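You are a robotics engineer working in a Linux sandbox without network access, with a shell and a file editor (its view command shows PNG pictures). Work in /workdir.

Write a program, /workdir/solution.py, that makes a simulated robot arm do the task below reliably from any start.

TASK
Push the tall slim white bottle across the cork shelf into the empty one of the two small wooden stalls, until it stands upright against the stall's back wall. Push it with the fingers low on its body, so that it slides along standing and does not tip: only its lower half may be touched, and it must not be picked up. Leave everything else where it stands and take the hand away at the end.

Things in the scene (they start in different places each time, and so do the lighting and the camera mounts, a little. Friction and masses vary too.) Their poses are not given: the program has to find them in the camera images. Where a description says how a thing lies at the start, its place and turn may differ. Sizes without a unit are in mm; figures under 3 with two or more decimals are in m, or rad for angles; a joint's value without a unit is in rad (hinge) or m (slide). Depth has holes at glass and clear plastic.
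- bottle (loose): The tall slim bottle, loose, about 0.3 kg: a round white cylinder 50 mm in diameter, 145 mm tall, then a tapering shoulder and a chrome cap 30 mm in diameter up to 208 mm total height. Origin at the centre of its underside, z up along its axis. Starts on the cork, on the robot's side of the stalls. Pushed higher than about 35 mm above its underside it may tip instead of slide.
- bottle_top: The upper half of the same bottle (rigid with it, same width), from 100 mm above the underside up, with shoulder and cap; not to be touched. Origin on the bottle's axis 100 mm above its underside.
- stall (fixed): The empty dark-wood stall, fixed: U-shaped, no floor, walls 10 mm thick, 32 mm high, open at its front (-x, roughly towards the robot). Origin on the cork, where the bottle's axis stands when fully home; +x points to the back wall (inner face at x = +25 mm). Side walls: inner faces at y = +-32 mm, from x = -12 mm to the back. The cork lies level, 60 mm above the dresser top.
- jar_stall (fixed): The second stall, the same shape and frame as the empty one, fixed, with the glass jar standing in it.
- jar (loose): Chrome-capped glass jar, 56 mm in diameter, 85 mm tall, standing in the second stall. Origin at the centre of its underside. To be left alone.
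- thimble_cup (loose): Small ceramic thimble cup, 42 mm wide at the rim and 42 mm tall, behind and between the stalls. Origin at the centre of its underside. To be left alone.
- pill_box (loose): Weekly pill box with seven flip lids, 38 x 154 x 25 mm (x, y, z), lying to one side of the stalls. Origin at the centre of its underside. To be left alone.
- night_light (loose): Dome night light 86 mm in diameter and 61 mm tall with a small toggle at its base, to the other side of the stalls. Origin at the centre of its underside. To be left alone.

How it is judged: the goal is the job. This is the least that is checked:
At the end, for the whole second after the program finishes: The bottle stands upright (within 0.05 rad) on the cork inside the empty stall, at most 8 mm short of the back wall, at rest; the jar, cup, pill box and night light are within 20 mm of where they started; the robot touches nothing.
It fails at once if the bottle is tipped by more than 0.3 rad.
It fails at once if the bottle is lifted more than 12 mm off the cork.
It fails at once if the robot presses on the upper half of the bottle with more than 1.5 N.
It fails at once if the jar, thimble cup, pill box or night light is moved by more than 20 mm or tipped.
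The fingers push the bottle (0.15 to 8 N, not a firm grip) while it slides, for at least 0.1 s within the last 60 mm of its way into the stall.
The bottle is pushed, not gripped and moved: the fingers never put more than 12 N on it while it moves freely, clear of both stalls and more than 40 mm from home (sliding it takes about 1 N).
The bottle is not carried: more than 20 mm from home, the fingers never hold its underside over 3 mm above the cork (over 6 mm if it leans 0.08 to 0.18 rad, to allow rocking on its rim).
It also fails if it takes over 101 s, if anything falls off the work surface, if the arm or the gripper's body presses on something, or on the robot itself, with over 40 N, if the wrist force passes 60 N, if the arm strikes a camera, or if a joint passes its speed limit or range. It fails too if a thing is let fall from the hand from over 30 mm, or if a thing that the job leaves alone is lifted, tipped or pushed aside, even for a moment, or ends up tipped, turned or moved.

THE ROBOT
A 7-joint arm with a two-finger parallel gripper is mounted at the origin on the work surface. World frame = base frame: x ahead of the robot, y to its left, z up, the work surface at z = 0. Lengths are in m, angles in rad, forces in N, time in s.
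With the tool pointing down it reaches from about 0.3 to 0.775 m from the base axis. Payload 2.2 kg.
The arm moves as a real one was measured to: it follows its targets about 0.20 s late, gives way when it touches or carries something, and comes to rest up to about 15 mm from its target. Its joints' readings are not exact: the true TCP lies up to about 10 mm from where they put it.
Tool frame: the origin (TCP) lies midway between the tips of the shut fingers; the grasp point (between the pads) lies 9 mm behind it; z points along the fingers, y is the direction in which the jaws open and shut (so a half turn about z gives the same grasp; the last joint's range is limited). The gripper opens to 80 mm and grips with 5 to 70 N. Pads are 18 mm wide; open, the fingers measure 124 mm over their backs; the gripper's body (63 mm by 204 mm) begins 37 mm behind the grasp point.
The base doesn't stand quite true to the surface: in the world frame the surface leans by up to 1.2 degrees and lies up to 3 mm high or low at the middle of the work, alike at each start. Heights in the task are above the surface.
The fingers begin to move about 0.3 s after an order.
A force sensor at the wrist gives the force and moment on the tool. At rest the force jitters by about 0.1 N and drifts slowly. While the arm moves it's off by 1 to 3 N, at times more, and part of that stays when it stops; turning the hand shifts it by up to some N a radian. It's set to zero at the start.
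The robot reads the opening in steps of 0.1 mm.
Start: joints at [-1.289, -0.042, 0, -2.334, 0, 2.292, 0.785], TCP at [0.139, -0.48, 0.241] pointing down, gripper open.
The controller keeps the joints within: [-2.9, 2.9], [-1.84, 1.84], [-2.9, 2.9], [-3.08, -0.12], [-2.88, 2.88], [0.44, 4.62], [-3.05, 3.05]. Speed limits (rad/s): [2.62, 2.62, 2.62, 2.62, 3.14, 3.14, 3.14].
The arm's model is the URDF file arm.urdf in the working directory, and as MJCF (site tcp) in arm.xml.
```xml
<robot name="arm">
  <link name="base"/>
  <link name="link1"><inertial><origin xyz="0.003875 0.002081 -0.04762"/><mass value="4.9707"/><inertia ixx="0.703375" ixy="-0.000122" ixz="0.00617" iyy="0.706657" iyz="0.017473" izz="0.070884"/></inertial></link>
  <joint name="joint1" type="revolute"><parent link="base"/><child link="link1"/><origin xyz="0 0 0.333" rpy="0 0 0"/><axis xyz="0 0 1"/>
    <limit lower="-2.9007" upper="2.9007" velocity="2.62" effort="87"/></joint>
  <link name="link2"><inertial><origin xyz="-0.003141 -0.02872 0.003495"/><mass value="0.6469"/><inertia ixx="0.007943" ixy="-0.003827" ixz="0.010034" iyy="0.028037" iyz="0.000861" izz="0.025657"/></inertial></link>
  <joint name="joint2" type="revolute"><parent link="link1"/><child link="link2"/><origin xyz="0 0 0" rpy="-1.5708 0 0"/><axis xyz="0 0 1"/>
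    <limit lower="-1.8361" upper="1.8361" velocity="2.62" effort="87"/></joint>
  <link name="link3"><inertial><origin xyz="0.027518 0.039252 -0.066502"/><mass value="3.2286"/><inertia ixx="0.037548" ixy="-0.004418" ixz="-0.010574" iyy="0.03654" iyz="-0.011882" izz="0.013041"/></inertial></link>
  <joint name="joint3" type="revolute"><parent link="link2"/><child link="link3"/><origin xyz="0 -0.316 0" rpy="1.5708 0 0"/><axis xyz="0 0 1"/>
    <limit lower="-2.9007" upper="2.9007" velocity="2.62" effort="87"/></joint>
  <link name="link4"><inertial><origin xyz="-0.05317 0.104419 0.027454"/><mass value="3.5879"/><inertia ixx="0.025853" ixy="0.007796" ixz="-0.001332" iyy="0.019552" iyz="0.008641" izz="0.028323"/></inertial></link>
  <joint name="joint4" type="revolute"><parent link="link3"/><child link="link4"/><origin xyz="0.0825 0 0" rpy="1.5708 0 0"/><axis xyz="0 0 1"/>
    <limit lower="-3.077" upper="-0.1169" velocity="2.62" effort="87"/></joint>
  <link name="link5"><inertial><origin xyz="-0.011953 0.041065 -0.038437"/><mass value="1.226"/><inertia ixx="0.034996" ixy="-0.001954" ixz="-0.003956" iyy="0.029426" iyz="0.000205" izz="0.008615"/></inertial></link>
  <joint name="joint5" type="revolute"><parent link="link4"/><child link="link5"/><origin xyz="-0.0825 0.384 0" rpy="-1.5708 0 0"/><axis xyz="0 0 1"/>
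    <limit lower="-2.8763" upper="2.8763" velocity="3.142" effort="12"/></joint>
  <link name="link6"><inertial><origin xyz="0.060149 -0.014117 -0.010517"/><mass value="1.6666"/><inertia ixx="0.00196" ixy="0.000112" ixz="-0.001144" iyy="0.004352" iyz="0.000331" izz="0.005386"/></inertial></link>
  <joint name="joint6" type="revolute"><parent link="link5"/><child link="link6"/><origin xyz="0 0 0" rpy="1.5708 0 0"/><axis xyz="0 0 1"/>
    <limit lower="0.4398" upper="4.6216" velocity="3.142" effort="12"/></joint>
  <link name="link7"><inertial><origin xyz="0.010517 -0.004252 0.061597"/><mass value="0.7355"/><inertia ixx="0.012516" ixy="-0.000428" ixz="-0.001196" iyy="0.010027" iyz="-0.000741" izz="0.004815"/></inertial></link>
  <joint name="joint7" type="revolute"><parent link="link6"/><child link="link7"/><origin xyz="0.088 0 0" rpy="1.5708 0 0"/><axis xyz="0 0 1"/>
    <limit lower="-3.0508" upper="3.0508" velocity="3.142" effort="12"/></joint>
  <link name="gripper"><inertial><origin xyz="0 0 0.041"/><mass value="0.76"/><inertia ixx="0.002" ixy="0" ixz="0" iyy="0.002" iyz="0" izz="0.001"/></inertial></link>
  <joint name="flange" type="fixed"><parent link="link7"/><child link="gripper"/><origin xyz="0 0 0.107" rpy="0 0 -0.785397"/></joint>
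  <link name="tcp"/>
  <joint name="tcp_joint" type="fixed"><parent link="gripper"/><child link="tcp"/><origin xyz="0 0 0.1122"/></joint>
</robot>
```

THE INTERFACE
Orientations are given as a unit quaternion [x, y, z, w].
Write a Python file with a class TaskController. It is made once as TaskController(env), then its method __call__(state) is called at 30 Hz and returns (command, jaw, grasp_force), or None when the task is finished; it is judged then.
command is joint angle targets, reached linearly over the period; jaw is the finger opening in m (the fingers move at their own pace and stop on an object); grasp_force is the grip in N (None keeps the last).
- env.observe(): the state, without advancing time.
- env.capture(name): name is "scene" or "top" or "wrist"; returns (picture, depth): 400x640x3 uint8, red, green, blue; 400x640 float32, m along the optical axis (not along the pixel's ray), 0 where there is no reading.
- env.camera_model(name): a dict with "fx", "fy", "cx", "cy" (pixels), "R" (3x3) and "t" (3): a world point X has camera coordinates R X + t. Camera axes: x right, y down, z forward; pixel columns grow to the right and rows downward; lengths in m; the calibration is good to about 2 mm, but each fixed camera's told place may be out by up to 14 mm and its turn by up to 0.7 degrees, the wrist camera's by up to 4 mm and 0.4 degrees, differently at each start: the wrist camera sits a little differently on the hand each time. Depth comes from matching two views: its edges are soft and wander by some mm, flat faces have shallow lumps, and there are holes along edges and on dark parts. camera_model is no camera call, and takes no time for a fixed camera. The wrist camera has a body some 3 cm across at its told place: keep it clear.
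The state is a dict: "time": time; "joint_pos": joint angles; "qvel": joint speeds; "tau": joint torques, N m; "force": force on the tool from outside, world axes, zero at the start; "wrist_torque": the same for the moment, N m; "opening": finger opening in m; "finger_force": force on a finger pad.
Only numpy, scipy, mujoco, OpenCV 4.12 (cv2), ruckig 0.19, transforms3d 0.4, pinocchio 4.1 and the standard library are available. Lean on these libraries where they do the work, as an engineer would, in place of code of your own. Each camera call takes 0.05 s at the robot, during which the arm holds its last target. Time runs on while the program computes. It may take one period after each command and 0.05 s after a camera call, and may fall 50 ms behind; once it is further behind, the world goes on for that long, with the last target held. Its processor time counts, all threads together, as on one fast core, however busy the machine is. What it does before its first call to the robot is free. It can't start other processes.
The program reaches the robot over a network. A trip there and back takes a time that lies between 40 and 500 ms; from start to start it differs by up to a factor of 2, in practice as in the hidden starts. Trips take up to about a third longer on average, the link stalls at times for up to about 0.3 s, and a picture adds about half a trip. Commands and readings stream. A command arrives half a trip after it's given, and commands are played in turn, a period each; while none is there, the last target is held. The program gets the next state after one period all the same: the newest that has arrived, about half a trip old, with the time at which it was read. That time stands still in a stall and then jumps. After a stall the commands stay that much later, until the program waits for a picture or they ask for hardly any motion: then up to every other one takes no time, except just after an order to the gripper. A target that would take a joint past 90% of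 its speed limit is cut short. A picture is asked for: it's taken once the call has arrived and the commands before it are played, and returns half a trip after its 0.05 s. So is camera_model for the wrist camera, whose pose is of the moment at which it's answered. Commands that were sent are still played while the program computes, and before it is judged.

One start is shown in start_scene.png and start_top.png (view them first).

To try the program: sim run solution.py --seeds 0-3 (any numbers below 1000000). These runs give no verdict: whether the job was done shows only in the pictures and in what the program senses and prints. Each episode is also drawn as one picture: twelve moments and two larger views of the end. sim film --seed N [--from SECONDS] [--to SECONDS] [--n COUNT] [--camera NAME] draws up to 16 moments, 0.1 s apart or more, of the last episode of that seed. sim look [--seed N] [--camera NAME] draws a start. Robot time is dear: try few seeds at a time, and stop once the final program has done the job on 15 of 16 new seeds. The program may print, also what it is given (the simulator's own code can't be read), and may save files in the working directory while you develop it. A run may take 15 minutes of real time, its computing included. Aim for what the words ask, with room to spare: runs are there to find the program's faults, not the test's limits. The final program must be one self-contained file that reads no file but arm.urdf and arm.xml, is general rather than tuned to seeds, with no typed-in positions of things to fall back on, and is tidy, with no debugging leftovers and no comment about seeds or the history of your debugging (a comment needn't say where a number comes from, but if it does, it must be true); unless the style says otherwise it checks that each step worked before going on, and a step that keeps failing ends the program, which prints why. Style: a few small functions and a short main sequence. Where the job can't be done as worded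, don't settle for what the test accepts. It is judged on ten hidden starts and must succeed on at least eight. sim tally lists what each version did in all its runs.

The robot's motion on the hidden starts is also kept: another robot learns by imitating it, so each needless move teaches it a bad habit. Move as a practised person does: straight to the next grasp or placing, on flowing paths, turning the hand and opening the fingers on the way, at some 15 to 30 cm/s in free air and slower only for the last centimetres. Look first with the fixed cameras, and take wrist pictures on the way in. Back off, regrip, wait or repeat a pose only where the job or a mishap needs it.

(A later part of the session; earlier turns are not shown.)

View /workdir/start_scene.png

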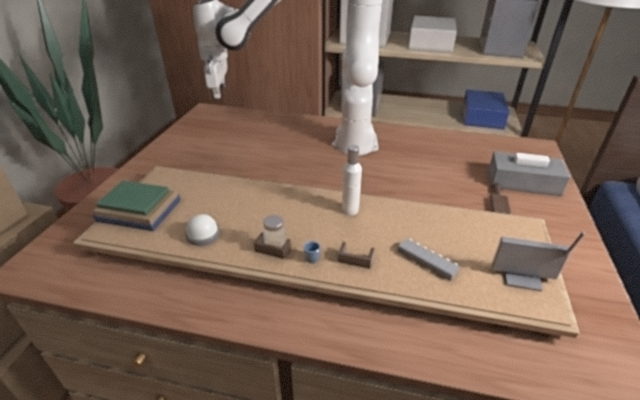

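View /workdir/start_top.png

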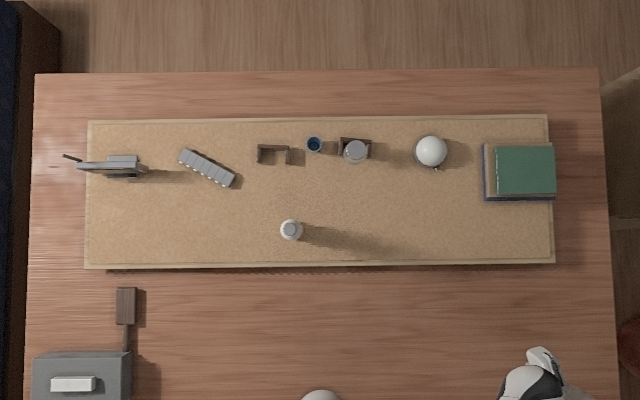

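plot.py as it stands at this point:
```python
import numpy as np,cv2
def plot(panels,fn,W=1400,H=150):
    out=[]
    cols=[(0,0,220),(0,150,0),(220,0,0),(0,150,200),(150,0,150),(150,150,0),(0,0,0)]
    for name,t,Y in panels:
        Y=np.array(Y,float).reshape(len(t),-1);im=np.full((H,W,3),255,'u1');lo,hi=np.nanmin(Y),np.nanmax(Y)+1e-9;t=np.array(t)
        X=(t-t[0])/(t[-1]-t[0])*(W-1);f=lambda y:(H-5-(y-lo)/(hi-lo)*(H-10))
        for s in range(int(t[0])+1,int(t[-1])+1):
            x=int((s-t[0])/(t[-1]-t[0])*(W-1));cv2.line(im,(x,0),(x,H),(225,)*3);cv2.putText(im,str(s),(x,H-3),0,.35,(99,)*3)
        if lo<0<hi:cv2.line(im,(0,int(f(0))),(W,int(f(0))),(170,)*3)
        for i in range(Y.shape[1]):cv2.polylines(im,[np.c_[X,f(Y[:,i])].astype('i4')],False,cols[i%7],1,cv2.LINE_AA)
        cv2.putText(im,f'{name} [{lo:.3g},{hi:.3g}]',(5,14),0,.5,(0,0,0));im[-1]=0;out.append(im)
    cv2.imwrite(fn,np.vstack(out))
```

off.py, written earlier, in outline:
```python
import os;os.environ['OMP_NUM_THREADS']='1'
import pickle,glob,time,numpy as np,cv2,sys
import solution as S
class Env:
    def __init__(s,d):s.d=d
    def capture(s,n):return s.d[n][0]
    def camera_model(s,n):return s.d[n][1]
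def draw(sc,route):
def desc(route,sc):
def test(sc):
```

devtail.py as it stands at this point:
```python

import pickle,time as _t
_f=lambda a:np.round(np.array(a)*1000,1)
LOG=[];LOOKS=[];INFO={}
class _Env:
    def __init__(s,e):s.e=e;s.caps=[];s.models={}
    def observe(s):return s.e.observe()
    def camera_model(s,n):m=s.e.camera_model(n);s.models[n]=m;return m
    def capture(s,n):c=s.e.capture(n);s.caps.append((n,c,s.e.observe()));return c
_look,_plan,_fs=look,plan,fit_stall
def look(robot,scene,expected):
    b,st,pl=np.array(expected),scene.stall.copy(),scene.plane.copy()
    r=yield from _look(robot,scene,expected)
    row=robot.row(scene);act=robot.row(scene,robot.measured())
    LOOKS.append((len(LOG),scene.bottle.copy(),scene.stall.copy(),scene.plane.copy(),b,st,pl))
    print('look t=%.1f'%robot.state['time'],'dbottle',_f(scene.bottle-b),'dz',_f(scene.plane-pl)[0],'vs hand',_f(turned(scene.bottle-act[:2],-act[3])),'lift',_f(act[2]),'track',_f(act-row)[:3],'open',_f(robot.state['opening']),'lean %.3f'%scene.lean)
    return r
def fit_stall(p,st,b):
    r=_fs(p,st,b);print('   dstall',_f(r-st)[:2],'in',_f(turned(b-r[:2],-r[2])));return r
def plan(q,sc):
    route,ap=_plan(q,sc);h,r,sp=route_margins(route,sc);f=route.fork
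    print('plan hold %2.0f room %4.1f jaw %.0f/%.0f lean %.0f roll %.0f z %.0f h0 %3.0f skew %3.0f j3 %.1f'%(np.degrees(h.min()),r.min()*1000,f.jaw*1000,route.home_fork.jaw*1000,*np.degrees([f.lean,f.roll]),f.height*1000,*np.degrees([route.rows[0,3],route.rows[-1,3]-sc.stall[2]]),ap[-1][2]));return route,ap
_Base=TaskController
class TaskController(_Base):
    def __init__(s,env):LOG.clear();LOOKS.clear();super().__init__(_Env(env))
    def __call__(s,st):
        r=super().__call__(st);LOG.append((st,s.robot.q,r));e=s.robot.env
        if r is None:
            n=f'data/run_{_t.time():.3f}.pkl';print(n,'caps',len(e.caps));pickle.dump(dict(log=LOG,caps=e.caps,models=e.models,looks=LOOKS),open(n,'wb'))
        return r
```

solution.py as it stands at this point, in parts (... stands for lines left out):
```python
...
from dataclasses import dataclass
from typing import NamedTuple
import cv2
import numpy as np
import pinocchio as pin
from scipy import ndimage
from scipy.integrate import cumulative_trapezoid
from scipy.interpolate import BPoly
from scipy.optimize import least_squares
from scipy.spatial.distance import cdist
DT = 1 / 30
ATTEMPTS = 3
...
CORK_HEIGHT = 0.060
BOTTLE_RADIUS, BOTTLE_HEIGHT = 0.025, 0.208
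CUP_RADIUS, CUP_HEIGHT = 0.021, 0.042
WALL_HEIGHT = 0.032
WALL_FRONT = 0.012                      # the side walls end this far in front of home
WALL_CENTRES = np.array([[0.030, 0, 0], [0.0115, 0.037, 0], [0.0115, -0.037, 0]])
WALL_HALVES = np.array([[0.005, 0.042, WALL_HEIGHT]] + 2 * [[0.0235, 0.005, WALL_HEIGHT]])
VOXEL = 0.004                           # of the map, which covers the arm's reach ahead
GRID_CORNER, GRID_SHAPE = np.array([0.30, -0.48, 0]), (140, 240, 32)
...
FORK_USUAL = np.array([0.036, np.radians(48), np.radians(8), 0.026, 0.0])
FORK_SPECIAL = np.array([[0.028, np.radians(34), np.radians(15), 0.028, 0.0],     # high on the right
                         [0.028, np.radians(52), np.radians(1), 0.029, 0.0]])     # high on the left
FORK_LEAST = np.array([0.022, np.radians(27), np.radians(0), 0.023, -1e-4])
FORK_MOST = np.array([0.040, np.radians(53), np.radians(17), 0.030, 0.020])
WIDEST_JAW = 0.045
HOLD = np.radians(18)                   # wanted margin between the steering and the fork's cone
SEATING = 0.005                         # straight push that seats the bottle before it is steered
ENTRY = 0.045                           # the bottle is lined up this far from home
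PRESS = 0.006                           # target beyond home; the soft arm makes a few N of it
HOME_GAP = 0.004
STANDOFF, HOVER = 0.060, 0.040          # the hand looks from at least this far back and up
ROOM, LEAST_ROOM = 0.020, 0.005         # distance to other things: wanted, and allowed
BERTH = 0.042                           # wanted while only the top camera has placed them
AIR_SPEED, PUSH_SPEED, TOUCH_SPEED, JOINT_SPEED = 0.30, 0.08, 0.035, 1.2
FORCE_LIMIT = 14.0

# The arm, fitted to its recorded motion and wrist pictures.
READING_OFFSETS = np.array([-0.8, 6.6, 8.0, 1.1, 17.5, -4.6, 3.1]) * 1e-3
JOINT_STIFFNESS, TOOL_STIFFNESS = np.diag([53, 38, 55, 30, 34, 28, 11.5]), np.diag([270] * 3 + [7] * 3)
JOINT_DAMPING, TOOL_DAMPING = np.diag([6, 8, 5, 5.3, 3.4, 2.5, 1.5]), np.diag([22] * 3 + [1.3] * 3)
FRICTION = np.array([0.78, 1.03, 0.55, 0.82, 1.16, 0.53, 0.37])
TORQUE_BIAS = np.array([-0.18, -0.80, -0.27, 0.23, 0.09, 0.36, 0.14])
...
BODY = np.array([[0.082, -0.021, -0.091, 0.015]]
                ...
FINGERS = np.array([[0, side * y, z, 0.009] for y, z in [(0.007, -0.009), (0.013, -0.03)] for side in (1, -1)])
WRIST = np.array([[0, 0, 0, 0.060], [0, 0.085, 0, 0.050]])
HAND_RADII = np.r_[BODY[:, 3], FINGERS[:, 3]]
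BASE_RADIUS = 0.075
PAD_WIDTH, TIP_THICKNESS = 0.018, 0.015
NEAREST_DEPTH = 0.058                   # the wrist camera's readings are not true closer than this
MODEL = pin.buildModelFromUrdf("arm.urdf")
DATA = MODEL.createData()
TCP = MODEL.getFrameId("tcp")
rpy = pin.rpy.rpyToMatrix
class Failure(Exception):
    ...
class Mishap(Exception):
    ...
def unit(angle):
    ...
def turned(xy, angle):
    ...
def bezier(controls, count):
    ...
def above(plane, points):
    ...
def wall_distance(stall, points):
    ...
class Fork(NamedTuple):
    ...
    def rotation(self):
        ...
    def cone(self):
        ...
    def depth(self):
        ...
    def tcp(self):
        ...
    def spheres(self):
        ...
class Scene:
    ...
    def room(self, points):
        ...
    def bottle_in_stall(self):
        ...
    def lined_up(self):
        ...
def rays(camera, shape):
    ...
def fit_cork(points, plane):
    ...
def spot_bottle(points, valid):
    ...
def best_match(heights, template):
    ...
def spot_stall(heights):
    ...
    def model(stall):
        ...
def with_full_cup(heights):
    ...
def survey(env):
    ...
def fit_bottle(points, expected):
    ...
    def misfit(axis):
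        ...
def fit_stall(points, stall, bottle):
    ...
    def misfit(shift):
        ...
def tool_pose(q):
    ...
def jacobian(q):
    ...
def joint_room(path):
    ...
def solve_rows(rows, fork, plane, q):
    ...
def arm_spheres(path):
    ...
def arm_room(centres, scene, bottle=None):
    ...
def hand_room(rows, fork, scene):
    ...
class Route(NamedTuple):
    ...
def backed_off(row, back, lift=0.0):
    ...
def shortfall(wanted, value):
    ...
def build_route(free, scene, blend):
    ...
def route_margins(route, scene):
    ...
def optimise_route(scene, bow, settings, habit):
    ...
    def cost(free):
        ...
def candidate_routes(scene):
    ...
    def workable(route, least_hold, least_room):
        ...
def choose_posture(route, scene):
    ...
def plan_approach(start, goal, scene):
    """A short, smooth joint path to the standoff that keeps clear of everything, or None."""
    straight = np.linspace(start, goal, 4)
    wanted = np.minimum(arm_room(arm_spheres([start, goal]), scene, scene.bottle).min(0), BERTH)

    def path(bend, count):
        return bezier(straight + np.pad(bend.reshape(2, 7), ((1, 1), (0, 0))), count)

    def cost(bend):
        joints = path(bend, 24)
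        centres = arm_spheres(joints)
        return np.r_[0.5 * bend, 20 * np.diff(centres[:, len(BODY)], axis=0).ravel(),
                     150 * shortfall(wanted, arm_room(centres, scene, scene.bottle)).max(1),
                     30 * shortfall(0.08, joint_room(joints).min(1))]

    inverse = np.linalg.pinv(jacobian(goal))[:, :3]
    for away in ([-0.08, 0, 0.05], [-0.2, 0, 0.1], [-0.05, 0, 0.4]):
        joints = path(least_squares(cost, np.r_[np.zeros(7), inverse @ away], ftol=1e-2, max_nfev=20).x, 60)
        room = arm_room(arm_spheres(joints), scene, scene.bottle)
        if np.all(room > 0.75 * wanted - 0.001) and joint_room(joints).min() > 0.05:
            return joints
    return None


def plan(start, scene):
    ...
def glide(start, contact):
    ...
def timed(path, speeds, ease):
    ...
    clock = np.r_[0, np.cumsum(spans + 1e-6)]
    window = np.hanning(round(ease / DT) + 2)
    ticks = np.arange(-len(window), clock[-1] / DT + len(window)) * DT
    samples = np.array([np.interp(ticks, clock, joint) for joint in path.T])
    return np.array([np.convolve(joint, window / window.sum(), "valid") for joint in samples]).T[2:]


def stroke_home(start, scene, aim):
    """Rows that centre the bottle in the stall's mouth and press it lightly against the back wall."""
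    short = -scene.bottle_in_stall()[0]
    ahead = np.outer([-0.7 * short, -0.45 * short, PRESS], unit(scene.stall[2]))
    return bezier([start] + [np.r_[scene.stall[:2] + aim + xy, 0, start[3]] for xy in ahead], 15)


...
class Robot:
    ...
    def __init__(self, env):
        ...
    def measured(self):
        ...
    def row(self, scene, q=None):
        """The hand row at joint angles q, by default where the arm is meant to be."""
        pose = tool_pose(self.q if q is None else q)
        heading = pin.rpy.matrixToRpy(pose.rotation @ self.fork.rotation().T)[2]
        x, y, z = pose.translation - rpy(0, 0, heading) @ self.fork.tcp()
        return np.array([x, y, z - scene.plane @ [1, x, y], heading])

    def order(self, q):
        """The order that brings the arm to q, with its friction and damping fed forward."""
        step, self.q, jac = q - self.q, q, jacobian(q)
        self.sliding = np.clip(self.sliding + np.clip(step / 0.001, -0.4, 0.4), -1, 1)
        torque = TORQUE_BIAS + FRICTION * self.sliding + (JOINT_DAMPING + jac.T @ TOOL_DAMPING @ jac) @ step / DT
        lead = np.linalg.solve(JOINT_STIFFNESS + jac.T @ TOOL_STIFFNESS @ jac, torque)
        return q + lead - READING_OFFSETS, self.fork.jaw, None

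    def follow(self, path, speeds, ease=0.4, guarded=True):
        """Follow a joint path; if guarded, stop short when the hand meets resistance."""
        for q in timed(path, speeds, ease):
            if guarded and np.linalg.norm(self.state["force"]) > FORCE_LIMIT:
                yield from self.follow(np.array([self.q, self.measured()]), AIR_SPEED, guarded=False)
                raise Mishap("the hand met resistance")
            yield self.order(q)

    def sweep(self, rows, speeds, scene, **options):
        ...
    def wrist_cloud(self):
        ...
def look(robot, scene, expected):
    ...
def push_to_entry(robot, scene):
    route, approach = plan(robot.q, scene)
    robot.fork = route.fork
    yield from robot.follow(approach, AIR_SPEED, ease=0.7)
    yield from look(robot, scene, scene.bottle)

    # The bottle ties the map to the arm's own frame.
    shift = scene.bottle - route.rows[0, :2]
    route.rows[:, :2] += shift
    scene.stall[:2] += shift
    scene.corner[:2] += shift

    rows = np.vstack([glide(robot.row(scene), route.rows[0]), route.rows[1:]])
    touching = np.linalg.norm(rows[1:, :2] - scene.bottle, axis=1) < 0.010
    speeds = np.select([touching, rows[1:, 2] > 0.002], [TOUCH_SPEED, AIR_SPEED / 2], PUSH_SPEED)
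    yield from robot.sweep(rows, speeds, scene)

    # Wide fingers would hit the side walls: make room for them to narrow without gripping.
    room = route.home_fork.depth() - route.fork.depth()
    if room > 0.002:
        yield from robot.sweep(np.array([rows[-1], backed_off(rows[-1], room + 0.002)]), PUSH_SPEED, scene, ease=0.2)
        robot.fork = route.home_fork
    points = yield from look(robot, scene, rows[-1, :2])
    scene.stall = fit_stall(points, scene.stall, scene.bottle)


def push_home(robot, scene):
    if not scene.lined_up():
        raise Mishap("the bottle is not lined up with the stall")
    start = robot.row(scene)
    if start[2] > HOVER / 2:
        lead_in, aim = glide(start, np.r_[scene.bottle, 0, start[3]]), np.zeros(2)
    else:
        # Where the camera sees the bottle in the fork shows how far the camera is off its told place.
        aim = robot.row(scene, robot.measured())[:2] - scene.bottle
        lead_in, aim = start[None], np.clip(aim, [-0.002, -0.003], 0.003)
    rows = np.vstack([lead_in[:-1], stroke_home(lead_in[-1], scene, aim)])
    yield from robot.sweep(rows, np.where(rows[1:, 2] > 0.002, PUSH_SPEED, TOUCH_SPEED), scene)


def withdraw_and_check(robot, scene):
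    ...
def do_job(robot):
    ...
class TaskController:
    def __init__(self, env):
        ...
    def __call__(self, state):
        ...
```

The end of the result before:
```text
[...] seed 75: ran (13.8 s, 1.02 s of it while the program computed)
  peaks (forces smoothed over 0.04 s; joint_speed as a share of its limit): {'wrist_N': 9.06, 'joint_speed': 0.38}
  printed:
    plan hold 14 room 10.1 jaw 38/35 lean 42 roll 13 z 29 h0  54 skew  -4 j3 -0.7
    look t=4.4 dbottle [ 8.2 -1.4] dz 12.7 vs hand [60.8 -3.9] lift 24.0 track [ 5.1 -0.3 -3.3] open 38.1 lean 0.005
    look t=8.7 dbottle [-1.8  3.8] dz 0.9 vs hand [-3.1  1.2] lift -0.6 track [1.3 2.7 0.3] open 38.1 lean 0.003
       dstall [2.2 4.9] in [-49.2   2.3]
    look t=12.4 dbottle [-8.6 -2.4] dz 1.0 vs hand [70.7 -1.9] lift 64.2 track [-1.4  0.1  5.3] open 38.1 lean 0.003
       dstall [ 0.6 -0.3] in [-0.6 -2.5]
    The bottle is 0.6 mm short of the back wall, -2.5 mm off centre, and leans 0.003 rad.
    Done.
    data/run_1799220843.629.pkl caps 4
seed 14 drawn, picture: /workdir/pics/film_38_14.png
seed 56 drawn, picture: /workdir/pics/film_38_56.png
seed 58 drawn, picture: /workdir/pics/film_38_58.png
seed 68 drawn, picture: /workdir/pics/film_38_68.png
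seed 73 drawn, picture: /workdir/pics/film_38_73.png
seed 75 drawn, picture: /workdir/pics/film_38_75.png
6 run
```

```bash
cd /workdir; cat > tr.py <<'E'
import pickle,sys,numpy as np
import solution as S
from plot import plot
P=[]
for f in sys.argv[1:]:
    d=pickle.load(open(f,'rb'));L=d['log'];t=np.arange(len(L))/30
    a=np.array([S.tool_pose(l[0]['joint_pos']+S.READING_OFFSETS).translation for l in L]);r=np.array([S.tool_pose(l[1]).translation for l in L]);e=[]
    for i in range(len(L)):
        H=np.array([np.interp(np.linspace(max(i-20,0),i,200),np.arange(len(r)),r[:,j]) for j in range(3)]).T;e.append((a[i]-H[np.linalg.norm(H-a[i],axis=1).argmin()])*1000)
    P+=[(f[-12:]+' cross err looks '+str([round(l[0]/30,1) for l in d['looks']]),t,e),('force',t,[l[0]['force'] for l in L]),('speed, opening',t,np.c_[np.linalg.norm(np.gradient(a,axis=0),axis=1)*30,[l[0]['opening']*3 for l in L]])]
plot(P,'v2.png',H=120)
E
python tr.py data/run_1799220835.286.pkl data/run_1799220834.304.pkl data/run_1799220843.629.pkl data/run_1799220834.713.pkl; sim film --seed 75 --from 5.5 --to 12.5 --n 12 --camera wrist
```

View /workdir/v2.png

View /workdir/pics/film_38_75.png

```text
picture: /workdir/pics/part_0_75.png
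```

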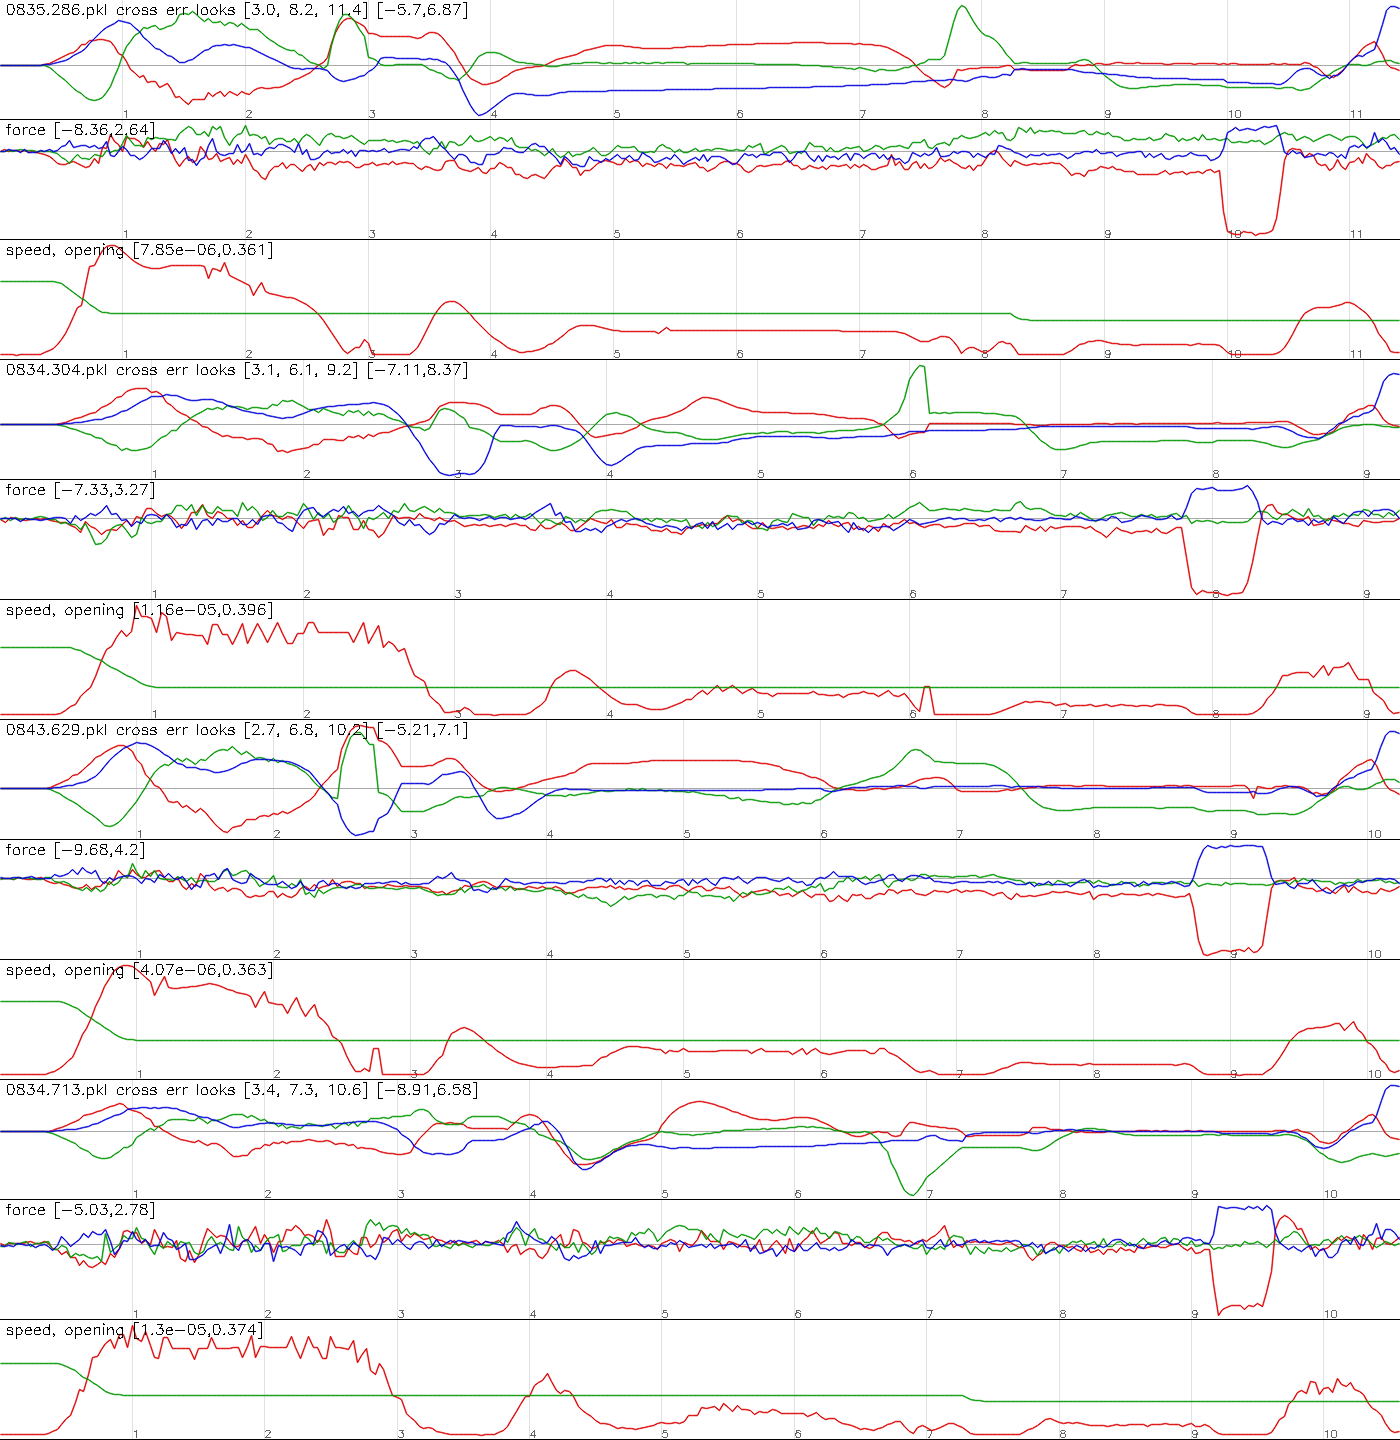

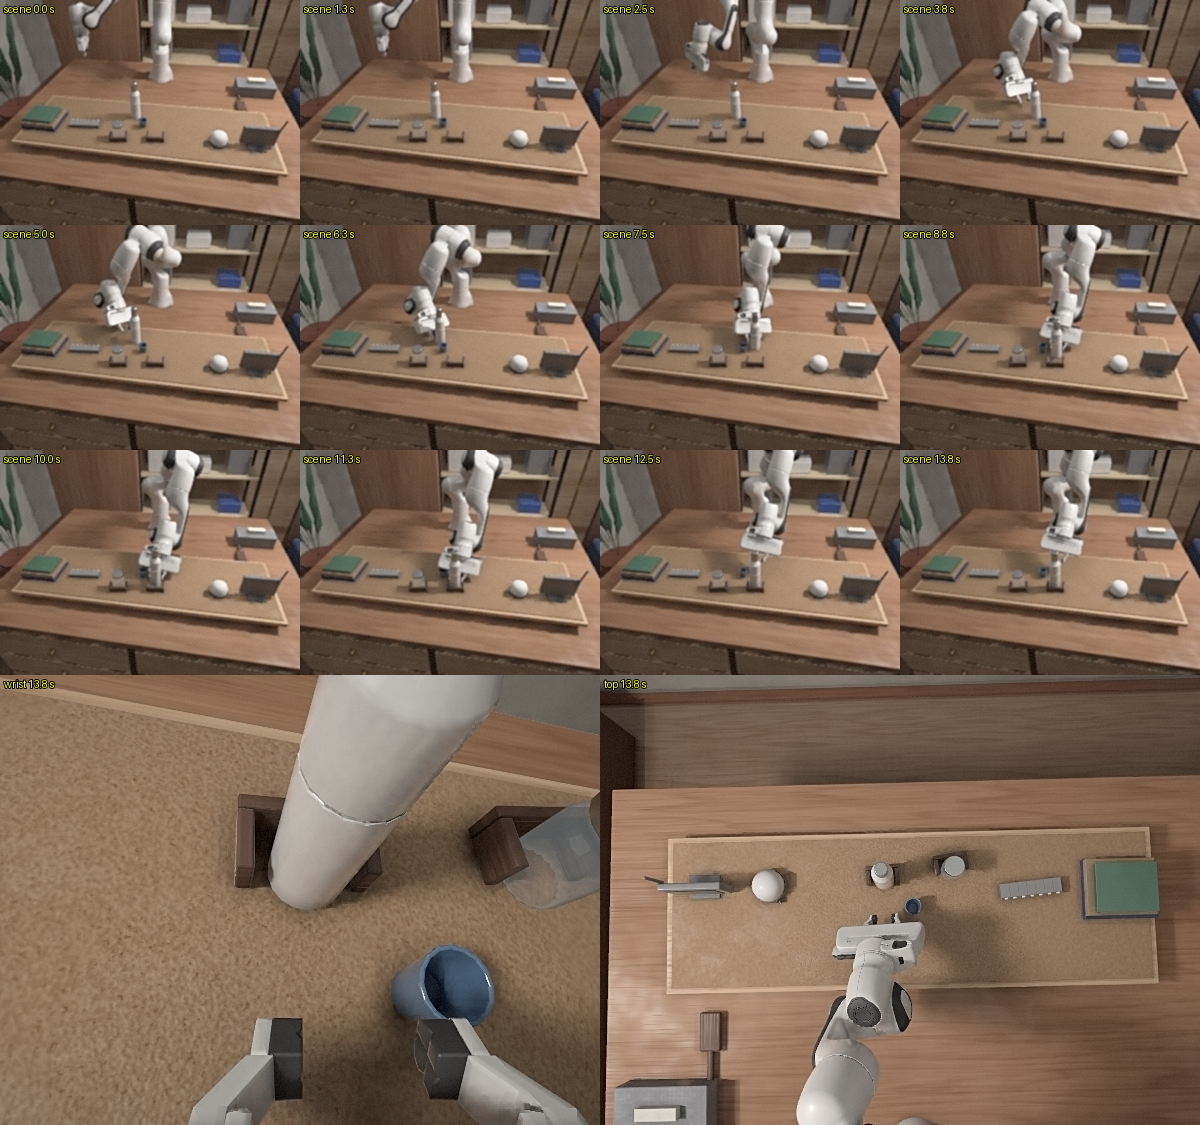

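```bash
cd /workdir; python - <<'E'
s=open('solution.py').read()
def R(a,b):
    global s
    assert a in s,a
    s=s.replace(a,b)
a=s.index("    def order(self");b=s.index("    def follow")
s=s[:a]+'''    def order(self, q, velocity=np.zeros(7), acceleration=np.zeros(7)):
        """The order that brings the arm to q, with its friction, damping and inertia fed forward."""
        self.sliding = np.clip(self.sliding + np.clip((q - self.q) / 0.001, -0.4, 0.4), -1, 1)
        self.q, jac = q, jacobian(q)
        torque = (TORQUE_BIAS + FRICTION * self.sliding + (JOINT_DAMPING + jac.T @ TOOL_DAMPING @ jac) @ velocity
                  + pin.crba(MODEL, DATA, q) @ acceleration)
        lead = np.linalg.solve(JOINT_STIFFNESS + jac.T @ TOOL_STIFFNESS @ jac, torque)
        return q + lead - READING_OFFSETS, self.fork.jaw, None

'''+s[b:]
R("        for q in timed(path, speeds, ease):\n","""        samples = timed(path, speeds, ease)
        velocities = np.gradient(samples, DT, axis=0)
        for motion in zip(samples, velocities, np.gradient(velocities, DT, axis=0)):
""")
R("            yield self.order(q)\n","            yield self.order(*motion)\n")
a=s.index("    if start[2] > HOVER / 2:\n        lead_in, aim");b=s.index("    yield from robot.sweep(rows, np.where")
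s=s[:a]+'''    lead_in = glide(start, np.r_[scene.bottle, 0, start[3]]) if start[2] > HOVER / 2 else [start]
    rows = np.vstack([lead_in, stroke_home(lead_in[-1], scene)[1:]])
'''+s[b:]
R("stroke_home(start, scene, aim)","stroke_home(start, scene)");R("scene.stall[:2] + aim + xy","scene.stall[:2] + xy")
R("PRESS = 0.006 ","PRESS = 0.005 ");R("= 0.30, 0.08, 0.035, 1.2","= 0.28, 0.08, 0.035, 1.2")
R("rows[-1], room + 0.002)]), PUSH_SPEED, scene, ease=0.2)","rows[-1], room + 0.002)]), PUSH_SPEED, scene)")
open('solution.py','w').write(s)
s=open('devtail.py').read()
R("            n=f'data/run_","            e.capture('top');n=f'data/run_")
open('devtail.py','w').write(s)
E
python - <<'E'
import os;os.chdir('/workdir')
from off import *
M=S.pin.crba(S.MODEL,S.DATA,q0+.1);print('sym',abs(M-M.T).max())
for f in sorted(glob.glob('lay/s*'),key=lambda f:int(f[5:-4])):
    sc=S.survey(Env(pickle.load(open(f,'rb'))))
    try:route,ap=S.plan(q0,sc)
    except S.Failure:continue
    p=np.array([S.tool_pose(q).translation for q in ap]);P=S.solve_rows(route.rows,route.fork,sc.plane,ap[-1])
    print(f,'detour %.2f zmax %.2f'%(np.linalg.norm(np.diff(p,axis=0),axis=1).sum()/np.linalg.norm(p[0]-p[-1]),p[:,2].max()),'excess',(abs(np.diff(ap,axis=0)).sum(0)-abs(ap[0]-ap[-1])).round(1),'wrist room %.3f'%S.arm_room(S.arm_spheres(P),sc)[:,-2:].min(),ap[-1])
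E
```

```text
sym 0.0
lay/s1.pkl detour 1.52 zmax 0.46 excess [0.  0.7 0.1 0.9 0.  0.  0. ] wrist room 0.026 [ 0.2   0.78  0.53 -2.16  1.51  4.36  0.23]
lay/s2.pkl detour 1.01 zmax 0.24 excess [-0.   0.2  0.   1.   0.   0.   0. ] wrist room 0.019 [ 0.21  0.72 -0.67 -2.27 -1.25  4.3   1.11]
lay/s3.pkl detour 1.03 zmax 0.24 excess [0.  0.2 0.1 0.2 0.  0.  0. ] wrist room 0.036 [ 0.44  0.37  0.08 -2.87  0.85  4.08  0.68]
lay/s12.pkl detour 1.03 zmax 0.24 excess [0.  0.3 0.1 0.  0.2 0.  0.2] wrist room 0.046 [ 0.24  0.37 -0.05 -2.99  0.52  4.14  0.72]
lay/s14.pkl detour 1.02 zmax 0.24 excess [0.  0.2 0.  1.1 0.  0.  0. ] wrist room 0.032 [ 0.06  0.89  0.6  -1.88  1.58  4.46  0.04]
lay/s18.pkl detour 1.14 zmax 0.24 excess [-0.   0.   0.6  0.5  0.7  0.   0. ] wrist room 0.029 [ 0.24  0.97  0.43 -1.6   1.8   4.42 -0.05]
lay/s21.pkl detour 1.01 zmax 0.24 excess [-0.   0.2  0.   0.8  0.   0.   0. ] wrist room 0.019 [ 0.02  0.63 -0.59 -2.4  -1.14  4.22  0.98]
lay/s22.pkl detour 1.03 zmax 0.24 excess [-0.   0.2  0.1  0.5  0.   0.   0. ] wrist room 0.018 [ 0.39  0.5   0.08 -2.68  0.87  4.12  0.65]
lay/s24.pkl detour 1.03 zmax 0.24 excess [-0.   0.1  0.   0.9  0.   0.  -0. ] wrist room 0.045 [ 0.06  0.58  0.31 -2.34  1.32  4.04  0.16]
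lay/s32.pkl detour 1.03 zmax 0.24 excess [0.  0.3 0.1 1.1 0.2 0.  0.1] wrist room 0.026 [ 0.29  0.89  0.49 -1.77  1.7   4.43  0.01]
lay/s56.pkl detour 1.01 zmax 0.24 excess [0.  0.1 0.  0.6 0.  0.  0. ] wrist room 0.010 [-0.25  0.99 -0.56 -1.63 -1.57  4.43  1.3 ]
lay/s58.pkl detour 1.01 zmax 0.24 excess [-0.   0.3  0.   1.   0.   0.   0. ] wrist room 0.022 [ 0.05  0.71  0.44 -2.3   1.11  4.22  0.26]
lay/s68.pkl detour 1.01 zmax 0.24 excess [-0.   0.2  0.1  0.9  0.   0.   0. ] wrist room 0.019 [-0.41  0.61 -0.01 -2.29 -1.3   3.98  1.08]
lay/s72.pkl detour 1.00 zmax 0.24 excess [0.  0.3 0.  0.3 0.  0.  0. ] wrist room 0.027 [ 0.08  0.45 -0.08 -2.71  0.2   4.05  0.69]
lay/s73.pkl detour 1.03 zmax 0.24 excess [0.  0.1 0.  1.1 0.  0.  0. ] wrist room 0.029 [-0.01  0.75  0.66 -2.26  1.27  4.36  0.17]
lay/s75.pkl detour 1.01 zmax 0.24 excess [-0.   0.2  0.   0.9  0.   0.   0. ] wrist room 0.043 [-0.    0.8  -0.74 -2.17 -1.48  4.35  0.94]
lay/s86.pkl detour 1.01 zmax 0.24 excess [0.  0.2 0.  0.6 0.  0.  0.1] wrist room 0.025 [-0.41  0.51 -0.22 -2.54 -1.11  4.07  0.77]
lay/s102.pkl detour 1.01 zmax 0.24 excess [-0.   0.2  0.   0.9  0.   0.   0. ] wrist room 0.023 [ 0.14  0.71 -0.78 -2.41 -1.27  4.37  1.  ]
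```

```bash
cd /workdir; sed -i 's/inverse @ away\], ftol=1e-2, max_nfev=20)/inverse @ away], ftol=2e-3, max_nfev=30)/' solution.py; python off.py | grep ok | awk '{print $1,$(NF-4),$(NF-2),$NF}' | tr '\n' ';'; echo
cat > moved.py <<'E'
import pickle,sys,numpy as np,cv2
ims=[]
for f in sys.argv[1:]:
    d=pickle.load(open(f,'rb'));a,b=d['caps'][0][1][0],d['caps'][-1][1][0]
    df=np.clip(cv2.absdiff(cv2.GaussianBlur(a,(3,3),0),cv2.GaussianBlur(b,(3,3),0)).astype(int)*5,0,255).astype('u1')
    ims.append(np.hstack([b[105:255,140:500,::-1],df[105:255,140:500]]))
if len(ims)%2:ims.append(ims[0]*0)
cv2.imwrite('v1.png',np.vstack([np.hstack(ims[i:i+2]) for i in range(0,len(ims),2)]))
E
mv data/run_* old/; cat solution.py devtail.py > dev.py
cat dev.py - > dev2.py <<'E'

_sh=stroke_home;_n=[0]
def stroke_home(start,scene):
    global PRESS
    _n[0]+=1;PRESS=-0.014 if _n[0]==1 else 0.005
    return _sh(start,scene)
E
sim run dev2.py --seeds 5 | grep -v drawn; sim run dev.py --seeds 1,22,72 | grep -v drawn; python moved.py data/run_*; python tr.py $(ls data/run_*|head -4)
```

View /workdir/v2.png

View /workdir/v1.png

```text
1 3.9 3.3 0.83;2 2.8 2.5 0.57;3 2.8 3.0 0.24;12 2.6 2.8 0.58;14 3.2 2.2 0.88;18 3.6 3.0 0.30;21 2.6 3.5 0.64;22 2.9 2.2 0.87;24 2.8 1.6 0.72;32 3.4 2.7 0.74;56 2.8 3.7 0.73;58 3.0 2.1 0.90;68 2.9 2.0 0.71;72 2.7 1.0 0.60;73 3.2 3.5 0.69;75 2.6 2.8 0.83;86 2.5 2.6 0.47;102 2.6 3.4 0.15;
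seed 5: ran (18.42 s, 0.49 s of it while the program computed)
  peaks (forces smoothed over 0.04 s; joint_speed as a share of its limit): {'wrist_N': 8.76, 'joint_speed': 0.3}
  printed:
    plan hold 18 room 16.3 jaw 36/36 lean 48 roll 8 z 26 h0 -36 skew  -3 j3 0.5
    look t=4.6 dbottle [ 2.9 -4.3] dz 8.9 vs hand [62.5 -0.6] lift 30.6 track [ 1.5 -2.  -0.5] open 36.0 lean 0.003
    look t=9.1 dbottle [ 1.3 -2.4] dz 0.7 vs hand [ 2.2 -1.2] lift -0.5 track [-0.8 -1.   0.2] open 36.0 lean 0.002
       dstall [4.5 2.4] in [-48.   -4.4]
    look t=12.2 dbottle [ 1.1 -1.7] dz 0.4 vs hand [78.3  1. ] lift 59.5 track [ 0.8 -2.3 -0.1] open 36.0 lean 0.002
       dstall [0.4 0.3] in [-13.2  -1.9]
    The bottle is 13.2 mm short of the back wall, -1.9 mm off centre, and leans 0.002 rad.
    look t=16.7 dbottle [-5.8 -2. ] dz 0.0 vs hand [71.2 -0.4] lift 60.1 track [ 1.1 -1.7  0.1] open 36.0 lean 0.001
       dstall [-0.2  0.4] in [-0.5 -2.7]
    The bottle is 0.5 mm short of the back wall, -2.7 mm off centre, and leans 0.001 rad.
    Done.
    data/run_1799220956.869.pkl caps 6
1 run
seed 1: ran (15.69 s, 1.02 s of it while the program computed)
  peaks (forces smoothed over 0.04 s; joint_speed as a share of its limit): {'wrist_N': 1.86, 'joint_speed': 0.39}
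  printed:
    plan hold 14 room 14.0 jaw 45/38 lean 51 roll 9 z 26 h0 -38 skew  -1 j3 0.5
    look t=5.2 dbottle [ 13.7 -15.7] dz 7.2 vs hand [78.6 -2.6] lift 32.5 track [ 0.9 -1.9 -0.3] open 45.0 lean 0.001
    look t=10.6 dbottle [-2.3  1.5] dz 2.3 vs hand [-0.2  3.6] lift -2.7 track [ 0.4 -1.7 -0.4] open 44.3 lean 0.001
       dstall [-4.9 -2. ] in [-41.8   3.5]
    look t=14.0 dbottle [-4.6  0.5] dz 0.2 vs hand [73.2  3.4] lift 60.3 track [ 0.7 -1.8  0.5] open 38.3 lean 0.003
       dstall [-0.   0.4] in [0.6 0.9]
    The bottle is -0.6 mm short of the back wall, 0.9 mm off centre, and leans 0.003 rad.
    Done.
    data/run_1799220967.816.pkl caps 5
seed 22: ran (13.65 s, 0.91 s of it while the program computed)
  peaks (forces smoothed over 0.04 s; joint_speed as a share of its limit): {'wrist_N': 3.35, 'joint_speed': 0.33}
  printed:
    plan hold 18 room 12.5 jaw 39/36 lean 53 roll 6 z 26 h0 -17 skew   2 j3 0.1
    look t=4.7 dbottle [6.3 3.4] dz -6.3 vs hand [64.1  5.6] lift 45.1 track [ 0.7 -0.6 -1.2] open 39.3 lean 0.003
    look t=8.5 dbottle [-1.7 -1. ] dz 0.0 vs hand [-1.  -0.6] lift 0.0 track [-0.8 -0.4  0.1] open 39.3 lean 0.001
       dstall [-0.1 -1. ] in [-46.6   0.7]
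    look t=12.1 dbottle [-3.5 -2.8] dz 0.4 vs hand [73.5 -0.5] lift 59.7 track [ 1.  -1.8  0.1] open 39.3 lean 0.003
       dstall [ 0.7 -0.2] in [ 0.7 -2.5]
    The bottle is -0.7 mm short of the back wall, -2.5 mm off centre, and leans 0.003 rad.
    Done.
    data/run_1799220966.783.pkl caps 5
seed 72: ran (12.64 s, 0.95 s of it while the program computed)
  peaks (forces smoothed over 0.04 s; joint_speed as a share of its limit): {'wrist_N': 5.54, 'joint_speed': 0.29}
  printed:
    plan hold 32 room  7.6 jaw 33/33 lean 51 roll 8 z 28 h0  -9 skew   5 j3 -0.1
    look t=4.8 dbottle [-8.5  0.1] dz -7.7 vs hand [51.2 -1.1] lift 46.5 track [ 0.4 -0.3 -1.2] open 33.2 lean 0.001
    look t=7.3 dbottle [-2.  -1.9] dz -0.6 vs hand [-1.2 -0.2] lift 0.1 track [-0.8 -1.8 -0.4] open 33.2 lean 0.006
       dstall [-0.   1.1] in [-46.5  -2.8]
    look t=10.9 dbottle [-4.9 -1.6] dz 0.0 vs hand [72.1 -0.9] lift 59.9 track [ 1.1 -1.2 -0.1] open 33.2 lean 0.001
       dstall [ 0.2 -0.3] in [ 0.1 -1.9]
    The bottle is -0.1 mm short of the back wall, -1.9 mm off centre, and leans 0.001 rad.
    Done.
    data/run_1799220966.093.pkl caps 5
3 run
```

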